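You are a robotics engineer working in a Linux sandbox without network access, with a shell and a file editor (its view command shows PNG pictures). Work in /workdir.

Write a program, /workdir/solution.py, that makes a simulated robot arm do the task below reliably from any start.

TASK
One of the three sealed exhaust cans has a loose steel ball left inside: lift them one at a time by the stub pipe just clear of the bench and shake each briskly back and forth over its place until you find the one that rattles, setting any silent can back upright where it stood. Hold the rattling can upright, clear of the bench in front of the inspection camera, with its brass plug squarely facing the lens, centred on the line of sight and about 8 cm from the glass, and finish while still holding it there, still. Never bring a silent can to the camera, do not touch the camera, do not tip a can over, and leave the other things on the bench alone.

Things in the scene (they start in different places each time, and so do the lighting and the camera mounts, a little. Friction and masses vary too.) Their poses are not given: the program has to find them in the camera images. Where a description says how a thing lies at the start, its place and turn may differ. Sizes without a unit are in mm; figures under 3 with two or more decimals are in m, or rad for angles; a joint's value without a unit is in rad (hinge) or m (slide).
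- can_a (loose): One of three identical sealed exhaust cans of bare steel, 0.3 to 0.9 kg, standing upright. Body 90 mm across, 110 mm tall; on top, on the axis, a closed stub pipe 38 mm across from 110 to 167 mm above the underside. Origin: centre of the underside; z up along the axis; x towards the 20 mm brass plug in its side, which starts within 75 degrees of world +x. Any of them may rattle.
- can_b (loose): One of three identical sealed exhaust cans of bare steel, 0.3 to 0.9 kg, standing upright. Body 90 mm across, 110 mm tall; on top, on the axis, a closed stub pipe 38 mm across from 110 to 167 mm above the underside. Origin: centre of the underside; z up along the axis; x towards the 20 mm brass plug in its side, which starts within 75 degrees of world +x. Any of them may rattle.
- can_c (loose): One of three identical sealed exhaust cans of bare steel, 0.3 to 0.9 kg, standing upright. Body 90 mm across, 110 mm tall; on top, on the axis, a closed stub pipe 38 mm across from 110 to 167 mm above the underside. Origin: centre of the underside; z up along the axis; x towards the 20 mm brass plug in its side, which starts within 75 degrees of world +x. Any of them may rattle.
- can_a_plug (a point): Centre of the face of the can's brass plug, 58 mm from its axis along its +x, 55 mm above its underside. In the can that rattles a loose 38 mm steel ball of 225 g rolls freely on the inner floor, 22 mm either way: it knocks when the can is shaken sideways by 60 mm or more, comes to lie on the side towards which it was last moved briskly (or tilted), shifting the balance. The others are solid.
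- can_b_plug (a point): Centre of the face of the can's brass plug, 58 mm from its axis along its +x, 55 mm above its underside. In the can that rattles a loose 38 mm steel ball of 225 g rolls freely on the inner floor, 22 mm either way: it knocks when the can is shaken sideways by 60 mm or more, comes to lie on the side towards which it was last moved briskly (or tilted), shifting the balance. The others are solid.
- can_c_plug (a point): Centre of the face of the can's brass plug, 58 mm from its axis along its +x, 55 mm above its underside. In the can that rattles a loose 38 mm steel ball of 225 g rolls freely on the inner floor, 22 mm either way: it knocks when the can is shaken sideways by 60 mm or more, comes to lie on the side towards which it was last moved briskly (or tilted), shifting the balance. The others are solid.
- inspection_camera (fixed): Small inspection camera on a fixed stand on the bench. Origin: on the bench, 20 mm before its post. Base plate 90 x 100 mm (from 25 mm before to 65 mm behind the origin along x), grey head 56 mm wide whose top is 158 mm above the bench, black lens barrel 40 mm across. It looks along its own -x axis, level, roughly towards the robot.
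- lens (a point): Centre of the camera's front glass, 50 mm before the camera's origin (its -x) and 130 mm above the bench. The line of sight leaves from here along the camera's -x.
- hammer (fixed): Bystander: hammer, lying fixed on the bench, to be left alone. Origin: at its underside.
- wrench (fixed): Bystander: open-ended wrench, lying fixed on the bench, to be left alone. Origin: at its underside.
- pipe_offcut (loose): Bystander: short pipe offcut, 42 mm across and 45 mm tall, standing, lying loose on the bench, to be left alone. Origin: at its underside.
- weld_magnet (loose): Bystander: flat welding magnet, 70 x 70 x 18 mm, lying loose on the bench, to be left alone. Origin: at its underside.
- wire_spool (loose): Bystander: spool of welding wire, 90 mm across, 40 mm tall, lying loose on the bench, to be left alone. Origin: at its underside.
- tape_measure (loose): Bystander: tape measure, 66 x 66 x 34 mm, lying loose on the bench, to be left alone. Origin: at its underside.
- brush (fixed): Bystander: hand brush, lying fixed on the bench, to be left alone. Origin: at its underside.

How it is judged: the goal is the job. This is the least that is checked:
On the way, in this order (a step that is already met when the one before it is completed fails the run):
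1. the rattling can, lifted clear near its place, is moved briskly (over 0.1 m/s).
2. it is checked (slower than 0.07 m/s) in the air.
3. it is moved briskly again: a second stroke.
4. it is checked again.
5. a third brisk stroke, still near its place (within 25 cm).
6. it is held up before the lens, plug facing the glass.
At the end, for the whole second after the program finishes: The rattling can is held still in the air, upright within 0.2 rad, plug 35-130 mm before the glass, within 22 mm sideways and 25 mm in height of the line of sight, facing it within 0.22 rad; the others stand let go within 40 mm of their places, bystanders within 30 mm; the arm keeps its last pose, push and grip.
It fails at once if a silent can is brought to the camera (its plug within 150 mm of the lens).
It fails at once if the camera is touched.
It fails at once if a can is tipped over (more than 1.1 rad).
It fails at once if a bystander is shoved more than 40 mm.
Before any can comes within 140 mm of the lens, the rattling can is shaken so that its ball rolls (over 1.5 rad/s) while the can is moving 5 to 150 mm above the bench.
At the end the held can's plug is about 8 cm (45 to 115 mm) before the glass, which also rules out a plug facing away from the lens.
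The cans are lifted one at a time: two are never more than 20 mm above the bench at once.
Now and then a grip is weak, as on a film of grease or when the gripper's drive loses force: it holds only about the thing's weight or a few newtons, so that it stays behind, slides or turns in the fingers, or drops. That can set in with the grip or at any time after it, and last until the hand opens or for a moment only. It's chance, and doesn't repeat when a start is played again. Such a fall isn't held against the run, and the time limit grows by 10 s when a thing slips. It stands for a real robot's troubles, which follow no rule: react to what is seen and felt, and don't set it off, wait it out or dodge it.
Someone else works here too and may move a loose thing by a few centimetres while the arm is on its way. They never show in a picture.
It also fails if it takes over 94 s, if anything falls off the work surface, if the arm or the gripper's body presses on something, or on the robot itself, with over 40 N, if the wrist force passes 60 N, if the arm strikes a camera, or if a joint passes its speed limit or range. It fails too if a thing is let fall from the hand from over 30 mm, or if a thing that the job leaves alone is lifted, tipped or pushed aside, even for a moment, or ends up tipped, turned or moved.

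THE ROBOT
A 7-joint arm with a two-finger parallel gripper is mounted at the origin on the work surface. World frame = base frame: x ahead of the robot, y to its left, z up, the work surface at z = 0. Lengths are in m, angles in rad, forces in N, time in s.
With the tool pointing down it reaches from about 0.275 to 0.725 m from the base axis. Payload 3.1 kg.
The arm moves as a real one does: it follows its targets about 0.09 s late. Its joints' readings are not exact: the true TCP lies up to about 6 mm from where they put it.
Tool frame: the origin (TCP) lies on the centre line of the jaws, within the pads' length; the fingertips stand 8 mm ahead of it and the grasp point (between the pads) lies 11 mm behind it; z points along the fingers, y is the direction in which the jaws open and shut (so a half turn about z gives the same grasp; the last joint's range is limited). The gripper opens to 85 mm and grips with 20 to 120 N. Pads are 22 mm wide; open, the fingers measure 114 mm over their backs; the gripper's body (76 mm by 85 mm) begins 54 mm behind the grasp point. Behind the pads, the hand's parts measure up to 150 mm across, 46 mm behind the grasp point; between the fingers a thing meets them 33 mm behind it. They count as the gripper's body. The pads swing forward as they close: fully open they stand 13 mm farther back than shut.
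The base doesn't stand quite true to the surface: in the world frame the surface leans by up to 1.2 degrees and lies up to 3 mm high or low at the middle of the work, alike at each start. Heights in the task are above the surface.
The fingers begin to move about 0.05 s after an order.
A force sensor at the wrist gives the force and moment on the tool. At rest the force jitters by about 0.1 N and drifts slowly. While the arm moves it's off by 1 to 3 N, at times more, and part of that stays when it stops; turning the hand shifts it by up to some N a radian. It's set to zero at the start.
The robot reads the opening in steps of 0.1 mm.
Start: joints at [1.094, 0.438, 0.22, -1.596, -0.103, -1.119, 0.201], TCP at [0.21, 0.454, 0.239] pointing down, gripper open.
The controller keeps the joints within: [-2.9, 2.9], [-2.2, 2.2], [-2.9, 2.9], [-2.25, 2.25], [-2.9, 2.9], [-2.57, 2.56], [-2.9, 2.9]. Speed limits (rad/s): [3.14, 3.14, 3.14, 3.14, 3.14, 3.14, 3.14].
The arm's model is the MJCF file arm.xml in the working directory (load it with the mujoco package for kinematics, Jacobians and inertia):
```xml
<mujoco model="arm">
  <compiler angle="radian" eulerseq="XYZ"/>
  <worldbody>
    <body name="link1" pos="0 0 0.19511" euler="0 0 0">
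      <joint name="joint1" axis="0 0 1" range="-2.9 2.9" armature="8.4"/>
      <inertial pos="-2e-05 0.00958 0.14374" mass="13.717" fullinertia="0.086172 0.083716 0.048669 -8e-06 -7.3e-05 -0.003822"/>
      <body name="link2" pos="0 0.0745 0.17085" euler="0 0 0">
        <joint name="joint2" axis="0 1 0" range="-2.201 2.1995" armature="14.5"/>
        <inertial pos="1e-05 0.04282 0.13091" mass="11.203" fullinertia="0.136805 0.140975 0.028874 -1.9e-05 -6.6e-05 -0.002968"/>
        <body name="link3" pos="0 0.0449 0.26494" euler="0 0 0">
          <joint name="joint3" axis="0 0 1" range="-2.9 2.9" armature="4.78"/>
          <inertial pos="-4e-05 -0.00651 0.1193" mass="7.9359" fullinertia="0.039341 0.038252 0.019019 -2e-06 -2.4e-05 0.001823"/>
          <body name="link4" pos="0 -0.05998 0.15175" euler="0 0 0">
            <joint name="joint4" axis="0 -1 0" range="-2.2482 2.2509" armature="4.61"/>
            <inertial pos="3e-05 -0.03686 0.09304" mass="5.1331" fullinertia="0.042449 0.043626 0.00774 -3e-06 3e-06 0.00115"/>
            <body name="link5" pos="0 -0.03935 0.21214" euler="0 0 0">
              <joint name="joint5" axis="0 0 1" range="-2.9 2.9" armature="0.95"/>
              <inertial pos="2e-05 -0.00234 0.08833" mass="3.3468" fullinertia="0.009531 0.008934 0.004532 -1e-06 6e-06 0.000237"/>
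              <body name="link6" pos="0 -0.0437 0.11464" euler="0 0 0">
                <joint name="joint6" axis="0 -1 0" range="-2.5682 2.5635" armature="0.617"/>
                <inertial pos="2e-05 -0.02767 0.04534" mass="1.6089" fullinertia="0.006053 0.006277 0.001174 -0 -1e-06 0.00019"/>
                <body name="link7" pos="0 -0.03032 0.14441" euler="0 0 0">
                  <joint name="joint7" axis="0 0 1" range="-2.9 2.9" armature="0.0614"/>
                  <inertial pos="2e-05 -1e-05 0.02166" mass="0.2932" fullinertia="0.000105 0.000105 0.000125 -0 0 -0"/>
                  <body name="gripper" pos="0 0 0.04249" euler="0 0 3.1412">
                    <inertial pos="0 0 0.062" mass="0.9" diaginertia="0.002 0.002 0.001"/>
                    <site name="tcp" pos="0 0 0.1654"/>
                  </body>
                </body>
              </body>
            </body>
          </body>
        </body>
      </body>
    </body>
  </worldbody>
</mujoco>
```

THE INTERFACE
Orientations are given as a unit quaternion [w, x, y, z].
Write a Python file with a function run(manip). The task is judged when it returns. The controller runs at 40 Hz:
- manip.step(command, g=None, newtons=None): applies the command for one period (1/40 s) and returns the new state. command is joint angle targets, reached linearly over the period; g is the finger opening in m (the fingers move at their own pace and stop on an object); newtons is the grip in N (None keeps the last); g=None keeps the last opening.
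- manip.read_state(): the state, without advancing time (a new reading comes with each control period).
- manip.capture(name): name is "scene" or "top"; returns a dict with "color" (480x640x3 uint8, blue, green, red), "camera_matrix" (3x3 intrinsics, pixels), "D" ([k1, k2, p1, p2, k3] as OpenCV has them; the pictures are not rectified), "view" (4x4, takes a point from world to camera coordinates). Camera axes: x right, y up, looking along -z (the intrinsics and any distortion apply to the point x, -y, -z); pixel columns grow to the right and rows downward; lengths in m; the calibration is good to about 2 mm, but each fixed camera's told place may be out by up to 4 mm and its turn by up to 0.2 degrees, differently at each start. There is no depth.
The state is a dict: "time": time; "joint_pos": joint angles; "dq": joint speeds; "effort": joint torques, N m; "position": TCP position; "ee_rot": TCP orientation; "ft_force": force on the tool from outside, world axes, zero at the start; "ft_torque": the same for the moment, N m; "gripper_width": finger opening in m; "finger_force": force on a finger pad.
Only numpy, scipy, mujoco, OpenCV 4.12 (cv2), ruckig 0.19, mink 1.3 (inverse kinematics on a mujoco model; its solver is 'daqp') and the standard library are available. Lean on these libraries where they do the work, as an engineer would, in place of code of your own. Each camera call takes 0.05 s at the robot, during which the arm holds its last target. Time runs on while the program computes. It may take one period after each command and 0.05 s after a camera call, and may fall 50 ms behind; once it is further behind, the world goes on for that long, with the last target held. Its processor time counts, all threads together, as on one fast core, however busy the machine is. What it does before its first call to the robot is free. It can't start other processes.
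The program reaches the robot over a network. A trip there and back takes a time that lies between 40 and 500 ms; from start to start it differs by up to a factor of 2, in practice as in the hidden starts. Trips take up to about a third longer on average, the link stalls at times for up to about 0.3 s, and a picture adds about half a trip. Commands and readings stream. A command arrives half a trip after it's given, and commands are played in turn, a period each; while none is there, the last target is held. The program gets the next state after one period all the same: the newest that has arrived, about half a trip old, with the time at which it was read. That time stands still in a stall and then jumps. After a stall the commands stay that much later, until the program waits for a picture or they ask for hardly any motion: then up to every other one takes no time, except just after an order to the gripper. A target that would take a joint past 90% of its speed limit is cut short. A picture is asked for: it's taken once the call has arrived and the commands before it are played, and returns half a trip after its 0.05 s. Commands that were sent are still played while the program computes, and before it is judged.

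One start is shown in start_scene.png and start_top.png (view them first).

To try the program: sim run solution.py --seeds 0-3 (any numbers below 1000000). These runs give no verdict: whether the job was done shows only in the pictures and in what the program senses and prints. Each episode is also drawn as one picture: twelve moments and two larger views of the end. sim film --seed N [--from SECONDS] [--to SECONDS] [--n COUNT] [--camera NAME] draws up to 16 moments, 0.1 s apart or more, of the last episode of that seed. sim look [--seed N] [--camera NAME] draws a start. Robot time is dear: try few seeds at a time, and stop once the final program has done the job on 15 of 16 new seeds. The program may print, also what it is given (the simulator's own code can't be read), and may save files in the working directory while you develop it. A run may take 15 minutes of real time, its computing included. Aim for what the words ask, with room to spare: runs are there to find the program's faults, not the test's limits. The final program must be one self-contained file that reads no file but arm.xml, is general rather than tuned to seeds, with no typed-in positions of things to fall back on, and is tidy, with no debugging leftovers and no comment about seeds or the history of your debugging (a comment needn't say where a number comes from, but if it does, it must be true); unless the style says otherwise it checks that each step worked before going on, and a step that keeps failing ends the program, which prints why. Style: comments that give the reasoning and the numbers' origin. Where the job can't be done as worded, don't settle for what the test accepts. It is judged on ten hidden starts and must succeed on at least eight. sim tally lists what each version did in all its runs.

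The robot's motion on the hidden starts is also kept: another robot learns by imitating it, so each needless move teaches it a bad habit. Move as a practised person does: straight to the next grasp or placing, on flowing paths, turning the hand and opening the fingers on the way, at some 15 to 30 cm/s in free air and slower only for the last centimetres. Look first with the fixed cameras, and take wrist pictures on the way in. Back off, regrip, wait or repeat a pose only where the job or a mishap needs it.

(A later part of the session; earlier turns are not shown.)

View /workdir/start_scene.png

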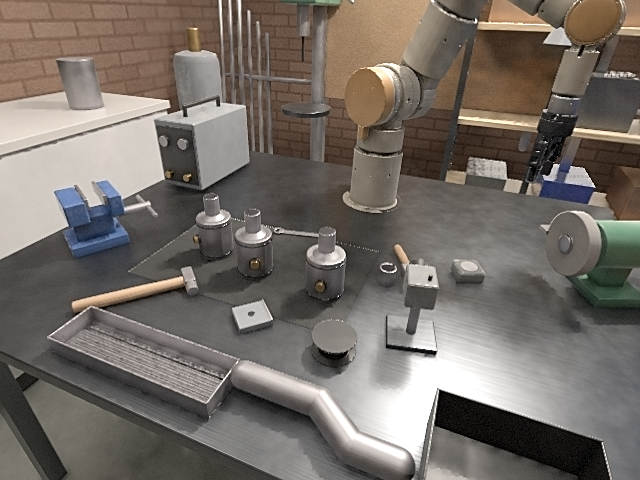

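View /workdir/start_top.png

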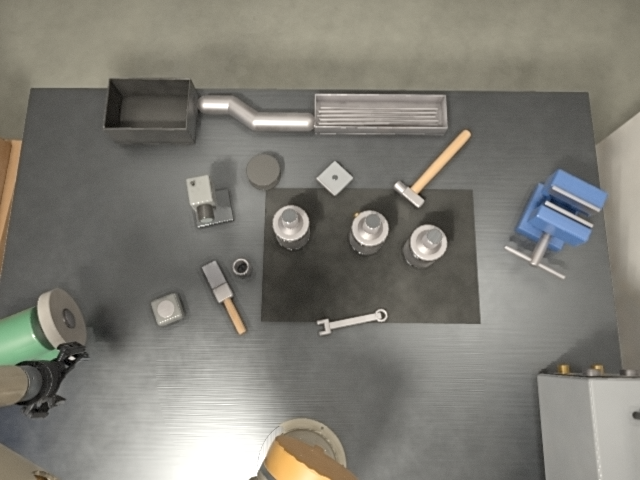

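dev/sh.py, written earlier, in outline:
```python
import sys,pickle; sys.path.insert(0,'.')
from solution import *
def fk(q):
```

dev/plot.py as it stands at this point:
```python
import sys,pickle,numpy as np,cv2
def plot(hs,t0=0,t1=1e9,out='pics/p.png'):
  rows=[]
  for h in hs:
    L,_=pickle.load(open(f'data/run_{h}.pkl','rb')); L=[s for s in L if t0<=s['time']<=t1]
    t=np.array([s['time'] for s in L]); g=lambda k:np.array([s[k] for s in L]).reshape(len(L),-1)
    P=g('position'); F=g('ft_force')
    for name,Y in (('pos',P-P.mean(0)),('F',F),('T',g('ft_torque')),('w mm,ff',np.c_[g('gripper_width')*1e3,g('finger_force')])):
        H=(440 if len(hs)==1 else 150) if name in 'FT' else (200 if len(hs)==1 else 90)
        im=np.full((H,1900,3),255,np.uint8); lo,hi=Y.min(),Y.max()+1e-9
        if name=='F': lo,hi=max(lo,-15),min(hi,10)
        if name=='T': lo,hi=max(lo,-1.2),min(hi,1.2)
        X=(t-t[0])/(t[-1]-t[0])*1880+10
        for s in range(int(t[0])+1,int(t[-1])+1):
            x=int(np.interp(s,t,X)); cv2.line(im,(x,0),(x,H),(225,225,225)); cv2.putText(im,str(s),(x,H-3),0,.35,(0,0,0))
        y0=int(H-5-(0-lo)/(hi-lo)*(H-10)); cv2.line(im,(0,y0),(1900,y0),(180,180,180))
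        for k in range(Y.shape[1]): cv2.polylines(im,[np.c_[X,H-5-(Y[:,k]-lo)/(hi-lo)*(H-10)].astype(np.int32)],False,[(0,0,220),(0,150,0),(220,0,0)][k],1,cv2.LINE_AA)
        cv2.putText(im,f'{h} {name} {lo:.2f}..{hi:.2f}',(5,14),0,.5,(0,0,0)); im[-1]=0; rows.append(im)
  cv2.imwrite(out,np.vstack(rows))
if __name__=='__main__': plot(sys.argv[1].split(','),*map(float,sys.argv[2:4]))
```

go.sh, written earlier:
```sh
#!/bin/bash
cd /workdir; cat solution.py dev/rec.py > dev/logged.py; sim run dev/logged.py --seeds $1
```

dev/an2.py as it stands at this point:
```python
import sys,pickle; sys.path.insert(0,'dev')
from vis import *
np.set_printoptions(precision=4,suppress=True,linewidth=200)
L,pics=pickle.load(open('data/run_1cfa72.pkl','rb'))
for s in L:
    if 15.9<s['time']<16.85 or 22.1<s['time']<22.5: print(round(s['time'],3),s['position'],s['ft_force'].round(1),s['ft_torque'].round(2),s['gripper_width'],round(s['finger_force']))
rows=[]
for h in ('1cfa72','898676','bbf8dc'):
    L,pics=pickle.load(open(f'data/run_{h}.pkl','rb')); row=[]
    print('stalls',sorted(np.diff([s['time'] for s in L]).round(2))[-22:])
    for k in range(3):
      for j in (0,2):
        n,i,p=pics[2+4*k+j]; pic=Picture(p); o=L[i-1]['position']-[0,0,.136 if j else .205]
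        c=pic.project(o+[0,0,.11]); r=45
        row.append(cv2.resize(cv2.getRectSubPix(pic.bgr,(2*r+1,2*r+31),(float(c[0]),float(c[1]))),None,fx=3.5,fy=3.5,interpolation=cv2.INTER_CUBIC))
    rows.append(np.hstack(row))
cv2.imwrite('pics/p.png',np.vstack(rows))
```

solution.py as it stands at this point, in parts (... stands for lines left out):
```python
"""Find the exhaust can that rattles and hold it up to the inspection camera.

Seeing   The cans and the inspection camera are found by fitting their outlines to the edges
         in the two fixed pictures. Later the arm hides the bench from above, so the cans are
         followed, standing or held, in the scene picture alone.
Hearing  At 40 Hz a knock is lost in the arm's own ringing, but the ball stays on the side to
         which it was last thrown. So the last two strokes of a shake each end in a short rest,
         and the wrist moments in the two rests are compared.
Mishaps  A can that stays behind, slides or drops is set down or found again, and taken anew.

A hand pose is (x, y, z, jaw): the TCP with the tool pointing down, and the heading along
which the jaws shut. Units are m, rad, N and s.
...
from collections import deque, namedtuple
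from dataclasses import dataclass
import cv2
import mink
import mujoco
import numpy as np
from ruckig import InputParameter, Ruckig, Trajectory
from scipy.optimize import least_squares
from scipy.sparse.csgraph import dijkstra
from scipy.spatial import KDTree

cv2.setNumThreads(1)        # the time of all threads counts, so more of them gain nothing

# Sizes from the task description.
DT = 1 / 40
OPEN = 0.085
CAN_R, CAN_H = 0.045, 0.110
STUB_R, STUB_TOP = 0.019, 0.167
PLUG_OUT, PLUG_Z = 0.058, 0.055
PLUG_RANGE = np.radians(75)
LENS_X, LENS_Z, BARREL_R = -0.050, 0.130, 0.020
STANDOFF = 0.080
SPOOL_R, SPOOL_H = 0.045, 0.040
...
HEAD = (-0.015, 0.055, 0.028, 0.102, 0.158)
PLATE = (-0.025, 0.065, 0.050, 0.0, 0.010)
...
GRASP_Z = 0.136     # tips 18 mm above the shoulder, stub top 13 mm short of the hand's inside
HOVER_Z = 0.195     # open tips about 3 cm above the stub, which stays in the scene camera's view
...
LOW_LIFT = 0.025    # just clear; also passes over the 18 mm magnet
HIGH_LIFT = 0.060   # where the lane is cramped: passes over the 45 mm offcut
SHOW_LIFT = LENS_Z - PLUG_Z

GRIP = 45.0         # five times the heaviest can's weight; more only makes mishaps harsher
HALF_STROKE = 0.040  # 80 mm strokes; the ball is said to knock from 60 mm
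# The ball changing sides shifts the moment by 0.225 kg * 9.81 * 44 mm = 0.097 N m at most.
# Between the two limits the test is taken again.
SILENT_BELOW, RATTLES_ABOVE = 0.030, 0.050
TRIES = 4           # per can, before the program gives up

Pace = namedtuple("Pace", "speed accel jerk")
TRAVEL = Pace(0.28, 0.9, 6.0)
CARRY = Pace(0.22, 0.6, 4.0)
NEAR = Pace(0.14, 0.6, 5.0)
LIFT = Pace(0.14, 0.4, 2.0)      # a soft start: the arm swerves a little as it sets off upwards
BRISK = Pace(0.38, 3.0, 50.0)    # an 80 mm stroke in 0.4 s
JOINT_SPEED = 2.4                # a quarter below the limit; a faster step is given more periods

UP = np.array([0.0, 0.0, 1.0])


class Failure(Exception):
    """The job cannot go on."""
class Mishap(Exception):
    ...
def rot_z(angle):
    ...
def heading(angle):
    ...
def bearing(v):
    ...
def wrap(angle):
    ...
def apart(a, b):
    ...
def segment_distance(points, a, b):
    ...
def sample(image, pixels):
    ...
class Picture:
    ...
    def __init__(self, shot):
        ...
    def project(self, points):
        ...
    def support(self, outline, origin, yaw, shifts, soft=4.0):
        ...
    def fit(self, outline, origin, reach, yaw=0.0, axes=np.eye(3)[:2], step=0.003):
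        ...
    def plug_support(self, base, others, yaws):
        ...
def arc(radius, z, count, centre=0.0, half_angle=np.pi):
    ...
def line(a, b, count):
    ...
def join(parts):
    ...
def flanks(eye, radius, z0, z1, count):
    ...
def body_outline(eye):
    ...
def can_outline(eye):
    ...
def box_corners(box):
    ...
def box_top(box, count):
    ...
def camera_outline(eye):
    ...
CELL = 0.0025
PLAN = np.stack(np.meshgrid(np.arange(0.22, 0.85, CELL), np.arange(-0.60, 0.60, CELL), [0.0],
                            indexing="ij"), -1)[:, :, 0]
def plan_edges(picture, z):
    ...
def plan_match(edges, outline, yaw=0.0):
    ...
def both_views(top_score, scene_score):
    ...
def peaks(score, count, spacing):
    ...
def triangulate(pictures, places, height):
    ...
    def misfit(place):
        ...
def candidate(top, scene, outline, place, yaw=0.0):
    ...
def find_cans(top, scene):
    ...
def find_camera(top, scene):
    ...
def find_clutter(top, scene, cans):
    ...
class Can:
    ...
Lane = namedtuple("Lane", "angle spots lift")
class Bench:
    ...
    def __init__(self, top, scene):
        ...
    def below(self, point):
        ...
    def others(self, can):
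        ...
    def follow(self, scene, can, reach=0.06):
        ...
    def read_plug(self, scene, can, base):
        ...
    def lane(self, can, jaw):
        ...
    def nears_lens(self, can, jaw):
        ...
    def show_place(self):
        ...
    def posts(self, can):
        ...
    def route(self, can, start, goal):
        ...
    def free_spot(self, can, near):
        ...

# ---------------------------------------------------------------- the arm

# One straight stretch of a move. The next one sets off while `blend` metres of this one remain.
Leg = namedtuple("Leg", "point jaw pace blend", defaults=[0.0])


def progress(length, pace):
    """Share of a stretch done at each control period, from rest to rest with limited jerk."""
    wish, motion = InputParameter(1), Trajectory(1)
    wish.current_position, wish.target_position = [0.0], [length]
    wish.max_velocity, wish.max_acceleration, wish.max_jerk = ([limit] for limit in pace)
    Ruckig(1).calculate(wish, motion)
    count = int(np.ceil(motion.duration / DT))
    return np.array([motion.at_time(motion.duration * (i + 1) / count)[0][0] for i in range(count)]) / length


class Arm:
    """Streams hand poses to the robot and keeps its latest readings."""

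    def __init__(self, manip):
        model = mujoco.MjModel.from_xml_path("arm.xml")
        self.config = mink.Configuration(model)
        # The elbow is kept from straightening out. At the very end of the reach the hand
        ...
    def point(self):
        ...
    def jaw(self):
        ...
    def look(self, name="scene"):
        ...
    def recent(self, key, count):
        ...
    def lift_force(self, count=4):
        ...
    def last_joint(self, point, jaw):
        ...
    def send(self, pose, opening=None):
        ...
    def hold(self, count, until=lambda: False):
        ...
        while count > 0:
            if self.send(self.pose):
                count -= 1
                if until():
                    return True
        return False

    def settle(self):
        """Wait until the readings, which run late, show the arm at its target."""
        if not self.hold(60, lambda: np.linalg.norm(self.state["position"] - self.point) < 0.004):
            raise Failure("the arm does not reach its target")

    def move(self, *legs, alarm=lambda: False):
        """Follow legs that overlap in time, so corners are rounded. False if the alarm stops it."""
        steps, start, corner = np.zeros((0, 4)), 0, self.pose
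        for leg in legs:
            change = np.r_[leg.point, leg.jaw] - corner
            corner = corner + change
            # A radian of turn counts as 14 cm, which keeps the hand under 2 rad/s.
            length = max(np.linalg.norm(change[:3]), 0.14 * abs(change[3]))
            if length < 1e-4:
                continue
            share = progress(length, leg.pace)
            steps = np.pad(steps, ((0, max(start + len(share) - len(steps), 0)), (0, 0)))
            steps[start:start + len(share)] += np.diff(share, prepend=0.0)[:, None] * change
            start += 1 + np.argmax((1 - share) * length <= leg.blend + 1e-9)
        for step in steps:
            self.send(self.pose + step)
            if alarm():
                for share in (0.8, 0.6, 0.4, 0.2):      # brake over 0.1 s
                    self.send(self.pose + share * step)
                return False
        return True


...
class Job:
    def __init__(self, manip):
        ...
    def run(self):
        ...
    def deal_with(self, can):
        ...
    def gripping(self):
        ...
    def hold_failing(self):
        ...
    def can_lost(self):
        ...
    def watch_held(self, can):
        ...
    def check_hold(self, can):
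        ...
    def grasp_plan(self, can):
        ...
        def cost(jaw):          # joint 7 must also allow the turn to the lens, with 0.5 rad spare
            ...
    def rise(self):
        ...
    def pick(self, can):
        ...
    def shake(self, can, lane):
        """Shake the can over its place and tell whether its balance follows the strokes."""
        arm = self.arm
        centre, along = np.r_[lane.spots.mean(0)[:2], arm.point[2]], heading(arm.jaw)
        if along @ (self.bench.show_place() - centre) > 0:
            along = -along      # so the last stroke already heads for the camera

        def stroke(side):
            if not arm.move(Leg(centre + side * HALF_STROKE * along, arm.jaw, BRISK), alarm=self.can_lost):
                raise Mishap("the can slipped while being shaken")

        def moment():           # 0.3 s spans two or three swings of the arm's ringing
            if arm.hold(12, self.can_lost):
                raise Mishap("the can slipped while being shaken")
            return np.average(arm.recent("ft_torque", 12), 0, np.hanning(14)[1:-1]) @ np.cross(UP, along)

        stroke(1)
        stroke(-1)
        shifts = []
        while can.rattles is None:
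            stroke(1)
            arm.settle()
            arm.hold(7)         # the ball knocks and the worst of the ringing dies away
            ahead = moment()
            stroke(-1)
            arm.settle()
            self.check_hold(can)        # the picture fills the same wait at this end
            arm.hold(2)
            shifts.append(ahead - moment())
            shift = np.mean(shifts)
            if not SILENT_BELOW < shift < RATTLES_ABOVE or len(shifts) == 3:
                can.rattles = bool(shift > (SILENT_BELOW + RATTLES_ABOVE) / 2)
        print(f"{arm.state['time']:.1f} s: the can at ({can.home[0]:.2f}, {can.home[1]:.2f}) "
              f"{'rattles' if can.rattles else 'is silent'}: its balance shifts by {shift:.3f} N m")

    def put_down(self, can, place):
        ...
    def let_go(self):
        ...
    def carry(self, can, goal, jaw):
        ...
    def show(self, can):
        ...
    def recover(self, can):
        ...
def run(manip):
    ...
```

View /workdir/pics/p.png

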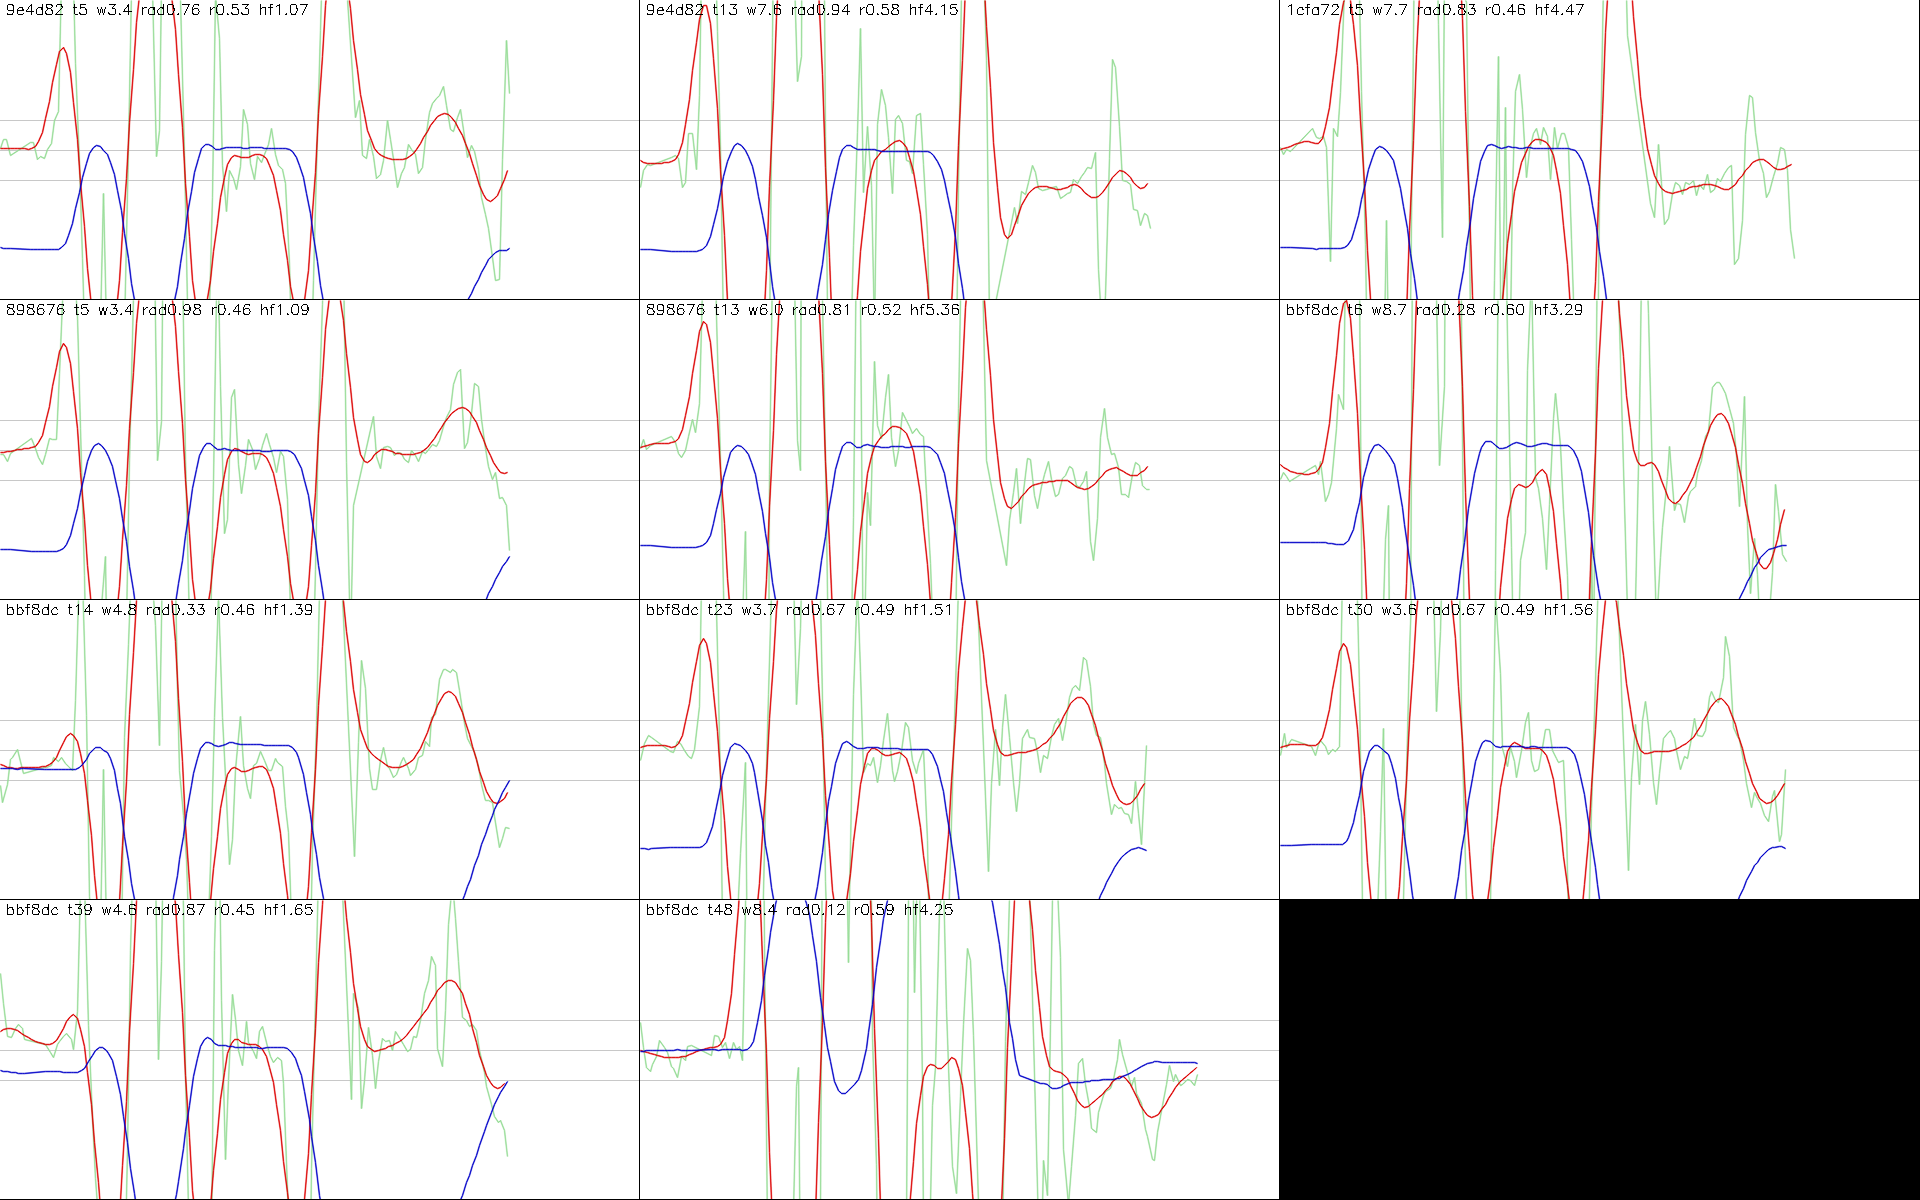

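```bash
cd /workdir; cat > dev/p2_main.py <<'E'

def run(manip):
    job=Job(manip); arm=job.arm
    can=min(job.bench.cans,key=lambda c:apart(c.place,arm.point))
    l0=job.bench.lane
    job.bench.lane=lambda c,j: Lane(-1.52,l0(c,j).spots,0.06)
    job.pick(can); c=arm.point.copy(); al=heading(arm.jaw)
    from scipy.special import betainc
    def go(x,T,a,b):
        p0=arm.pose.copy(); p1=np.r_[c+x*al,arm.jaw]; n=round(T/DT)
        for u in np.arange(1,n+1)/n: arm.send(p0+(p1-p0)*betainc(a,b,u))
    go(-.04,.5,3,3); arm.hold(20)
    for T,a,b in ((.4,3,3),(.5,3,3),(.6,3,3),(.7,3,3),(.6,2.5,5),(.8,2.5,6),(.5,2,2)):
        for x in (.04,-.04): go(x,T,a,b); arm.hold(48)
    job.put_down(can,can.home)
E
cat solution.py dev/p2_main.py dev/rec.py > dev/probe.py; sim run dev/probe.py --seeds 3
cat > dev/an4.py <<'E'
import sys; sys.path.insert(0,'dev')
from sh import *
L,pics=pickle.load(open(f'data/run_{sys.argv[1]}.pkl','rb'))
g=lambda k:np.array([s[k] for s in L]); F,T,P,t=g('ft_force'),g('ft_torque'),g('position'),g('time')
al=fk(L[-100]['cmd'])[1]; tau=T@np.cross(UP,al); x=P@al
i=pics[3][1]+3+40; tiles=[]
for TT in (.4,.5,.6,.7,.6,.8,.5):
    n=2*(round(TT/DT)+48); s=slice(i,i+n+6); i+=n
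    im=np.full((360,960,3),255,np.uint8); X=(t[s]-t[s][0])*230
    for y in (-.1,-.05,0,.05): cv2.line(im,(0,int(150-y*900)),(960,int(150-y*900)),(200,200,200))
    w=np.hanning(19); lp=np.convolve(tau,w/w.sum(),'same')
    for Y,c in ((tau[s]*900,(150,220,150)),(lp[s]*900,(0,0,220)),((x[s]-x[s].mean())*3000,(200,0,0))):
        cv2.polylines(im,[np.c_[X,150-Y].astype(np.int32)],False,c,1,cv2.LINE_AA)
    im[:,-1]=0;im[-1]=0;tiles.append(im)
tiles.append(im*0)
cv2.imwrite('pics/p.png',np.vstack([np.hstack(tiles[i:i+2]) for i in range(0,8,2)]))
E
python dev/an4.py bbf8dc
```

View /workdir/pics/p.png

```text
seed 3: ran (34.82 s, 0.34 s of it while the program computed)
  peaks (forces smoothed over 0.04 s; joint_speed as a share of its limit): {'wrist_N': 10.82, 'joint_speed': 0.21}
  printed:
    log bbf8dc
seed 3 drawn, picture: /workdir/pics/film_32_3.png
1 run
```

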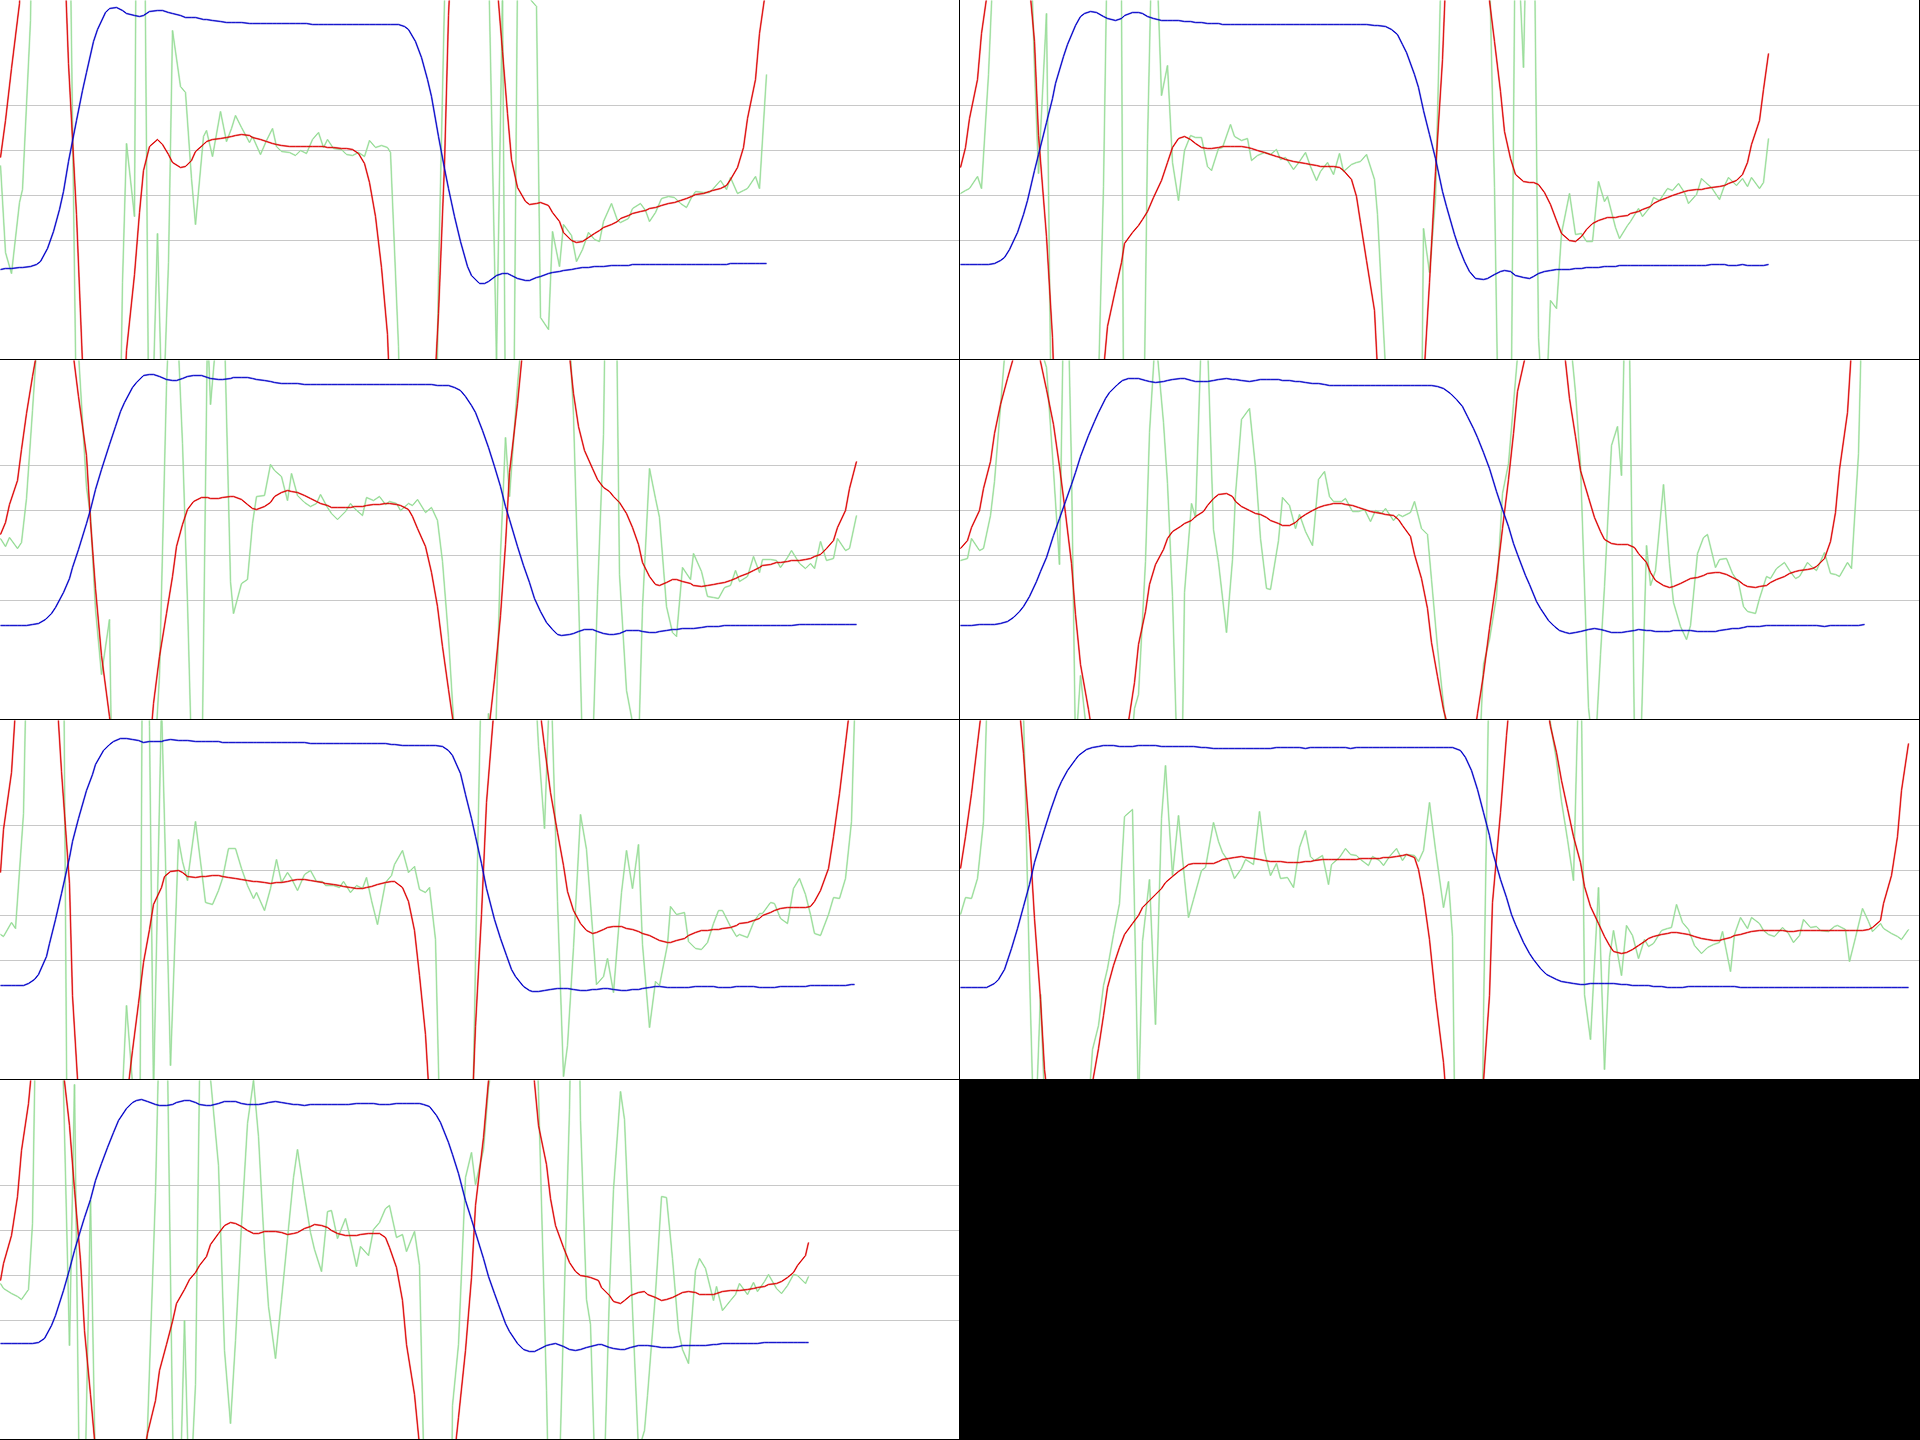

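```bash
cd /workdir; python - <<'E'
s=open('/workdir/solution.py').read()
def rep(a,b):
    global s
    assert s.count(a)==1,a
    s=s.replace(a,b)
rep(s[s.index('Pace = namedtuple'):s.index('JOINT_SPEED = 2.4')],'')
rep("JOINT_SPEED = 2.4                # a","JOINT_SPEED = 2.4   # a")
rep("gives up\n\nJOINT","gives up\nJOINT")
rep(s[s.index('def progress(length'):s.index('class Arm:')],'''# A pace gives, for a stretch of some length, the share of it done at each control period.

def limited(speed, accel, jerk):
    """The quickest pace from rest to rest within these limits."""
    def pace(length):
        wish, motion = InputParameter(1), Trajectory(1)
        wish.current_position, wish.target_position = [0.0], [length]
        wish.max_velocity, wish.max_acceleration, wish.max_jerk = [speed], [accel], [jerk]
        Ruckig(1).calculate(wish, motion)
        times = np.linspace(0, motion.duration, int(np.ceil(motion.duration / DT)) + 1)[1:]
        return np.array([motion.at_time(t)[0][0] for t in times]) / length
    return pace


TRAVEL = limited(0.28, 0.9, 6.0)
CARRY = limited(0.22, 0.6, 4.0)
NEAR = limited(0.14, 0.6, 5.0)
LIFT = limited(0.14, 0.4, 2.0)      # a soft start: the arm swerves a little as it sets off upwards
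BRISK = limited(0.38, 3.0, 50.0)    # an 80 mm stroke in 0.4 s


def throw(_length):
    """A stroke that starts briskly (0.28 m/s over 80 mm) and slows gradually, in 0.75 s.

    The long braking presses the ball against the wall ahead and leaves the arm quiet. After a
    sharp stop the arm rings at 5 to 10 Hz, which drowns the reading and nudges the ball away.
    """
    return betainc(2.5, 6.0, np.linspace(0, 1, 31)[1:])


''')
rep("progress(length, leg.pace)","leg.pace(length)")
rep("from scipy.spatial import KDTree\n","from scipy.spatial import KDTree\nfrom scipy.special import betainc\n")
rep("maxlen=40","maxlen=80")
rep(s[s.index('        def stroke(side):'):s.index('''        print(f"{arm.state['time']:.1f} s: the can at''')],'''        def stroke(side, pace):
            if not arm.move(Leg(centre + side * HALF_STROKE * along, arm.jaw, pace), alarm=self.can_lost):
                raise Mishap("the can slipped while being shaken")

        def moment():
            """The moment about the level axis across the lane, smoothed over 0.45 s of rest."""
            if not arm.hold(80, lambda: self.can_lost() or len(arm.at_rest()) >= 18):
                raise Failure("the arm does not come to rest")
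            if self.can_lost():
                raise Mishap("the can slipped while being shaken")
            return np.average(arm.recent("ft_torque", 18), 0, np.hanning(20)[1:-1]) @ np.cross(UP, along)

        stroke(1, BRISK)
        stroke(-1, BRISK)
        shifts = []
        while can.rattles is None:
            stroke(1, throw)
            ahead = moment()
            stroke(-1, throw)
            self.check_hold(can)        # the picture fills the wait for the arm to calm down
            shifts.append(ahead - moment())
            shift = np.mean(shifts)
            if abs(shift) < SILENT_BELOW or shift > RATTLES_ABOVE or len(shifts) == 3:
                can.rattles = bool(shift > (SILENT_BELOW + RATTLES_ABOVE) / 2)
''')
rep(s[s.index('    def settle(self):'):s.index('    def move(self')],'''    def at_rest(self):
        """The readings taken 0.3 s or more after the hand came within 8 mm of its target.

        This goes by the readings' own times, as commands and readings run late by varying amounts.
        """
        away = [s["time"] for s in self.readings if np.linalg.norm(s["position"] - self.point) > 0.008]
        return [s for s in self.readings if s["time"] > max(away, default=0.0) + 0.3]

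''')
rep("            arm.settle()\n            hang","            arm.hold(4)         # the arm follows 0.09 s late\n            hang")
rep("0.030, 0.050","0.025, 0.055")
rep("Hearing  At 40 Hz a knock is lost in the arm's own ringing,","Hearing  At 40 Hz a knock is hard to tell from the arm's own jolts,")
rep("""jolts, but the ball stays on the side to
         which it was last thrown. So the last two strokes of a shake each end in a short rest,
         and the wrist moments in the two rests are compared.""","""jolts, but the ball stays on the
         side to which it was last thrown. So the last two strokes of a shake each end in a
         short rest, and the wrist moments in the two rests are compared.""")
open('/workdir/solution.py','w').write(s)
E
python dev/plot.py 898676 3 12; dev/go.sh 3-8
```

View /workdir/pics/p.png

```text
seed 3: ran (12.36 s, 0.58 s of it while the program computed)
  peaks (forces smoothed over 0.04 s; joint_speed as a share of its limit): {'wrist_N': 11.58, 'joint_speed': 0.21}
  printed:
    9.1 s: the can at (0.59, 0.03) rattles: its balance shifts by 0.079 N m
    11.0 s: holding the rattling can before the lens
    log bbf8dc
seed 4: ran (29.5 s, 0.51 s of it while the program computed)
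  peaks (forces smoothed over 0.04 s; joint_speed as a share of its limit): {'wrist_N': 11.6, 'joint_speed': 0.38}
  printed:
    8.7 s: the can at (0.50, 0.06) is silent: its balance shifts by -0.018 N m
    17.2 s: the can at (0.43, -0.13) rattles: its balance shifts by 0.075 N m
    19.7 s: the plug does not show
    28.1 s: holding the rattling can before the lens
    log 932589
seed 5: ran (41.37 s, 0.48 s of it while the program computed)
  peaks (forces smoothed over 0.04 s; joint_speed as a share of its limit): {'wrist_N': 16.79, 'joint_speed': 0.44}
  printed:
    6.0 s: the can slipped while being shaken
    18.0 s: the can at (0.51, 0.06) is silent: its balance shifts by -0.024 N m
    27.1 s: the can at (0.41, -0.19) is silent: its balance shifts by -0.014 N m
    35.8 s: the can at (0.51, -0.35) rattles: its balance shifts by 0.063 N m
    40.0 s: holding the rattling can before the lens
    log 7d275e
seed 6: ran (33.28 s, 0.44 s of it while the program computed)
  peaks (forces smoothed over 0.04 s; joint_speed as a share of its limit): {'wrist_N': 17.09, 'joint_speed': 0.47}
  printed:
    8.7 s: the can at (0.55, 0.05) is silent: its balance shifts by -0.001 N m
    18.1 s: the can at (0.48, -0.23) is silent: its balance shifts by -0.016 N m
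    27.1 s: the can at (0.39, -0.43) rattles: its balance shifts by 0.090 N m
    31.9 s: holding the rattling can before the lens
    log 1a50f1
seed 7: ran (22.6 s, 0.57 s of it while the program computed)
  peaks (forces smoothed over 0.04 s; joint_speed as a share of its limit): {'wrist_N': 13.31, 'joint_speed': 0.33}
  printed:
    8.7 s: the can at (0.52, 0.09) is silent: its balance shifts by 0.014 N m
    18.3 s: the can at (0.44, -0.05) rattles: its balance shifts by 0.064 N m
    21.3 s: holding the rattling can before the lens
    log 1e8887
seed 8: ran (25.76 s, 0.63 s of it while the program computed)
  peaks (forces smoothed over 0.04 s; joint_speed as a share of its limit): {'wrist_N': 9.97, 'joint_speed': 0.49}; upsets: ['can_a was moved 16 mm at 4.0 s']
  printed:
    5.0 s: the fingers did not close firmly on the stub
    12.6 s: the can at (0.56, -0.03) rattles: its balance shifts by 0.081 N m
    14.8 s: the plug does not show
    24.4 s: holding the rattling can before the lens
    log 8a11ae
seed 3 drawn, picture: /workdir/pics/film_38_3.png
seed 4 drawn, picture: /workdir/pics/film_38_4.png
seed 5 drawn, picture: /workdir/pics/film_38_5.png
seed 6 drawn, picture: /workdir/pics/film_38_6.png
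seed 7 drawn, picture: /workdir/pics/film_38_7.png
seed 8 drawn, picture: /workdir/pics/film_38_8.png
6 run
```

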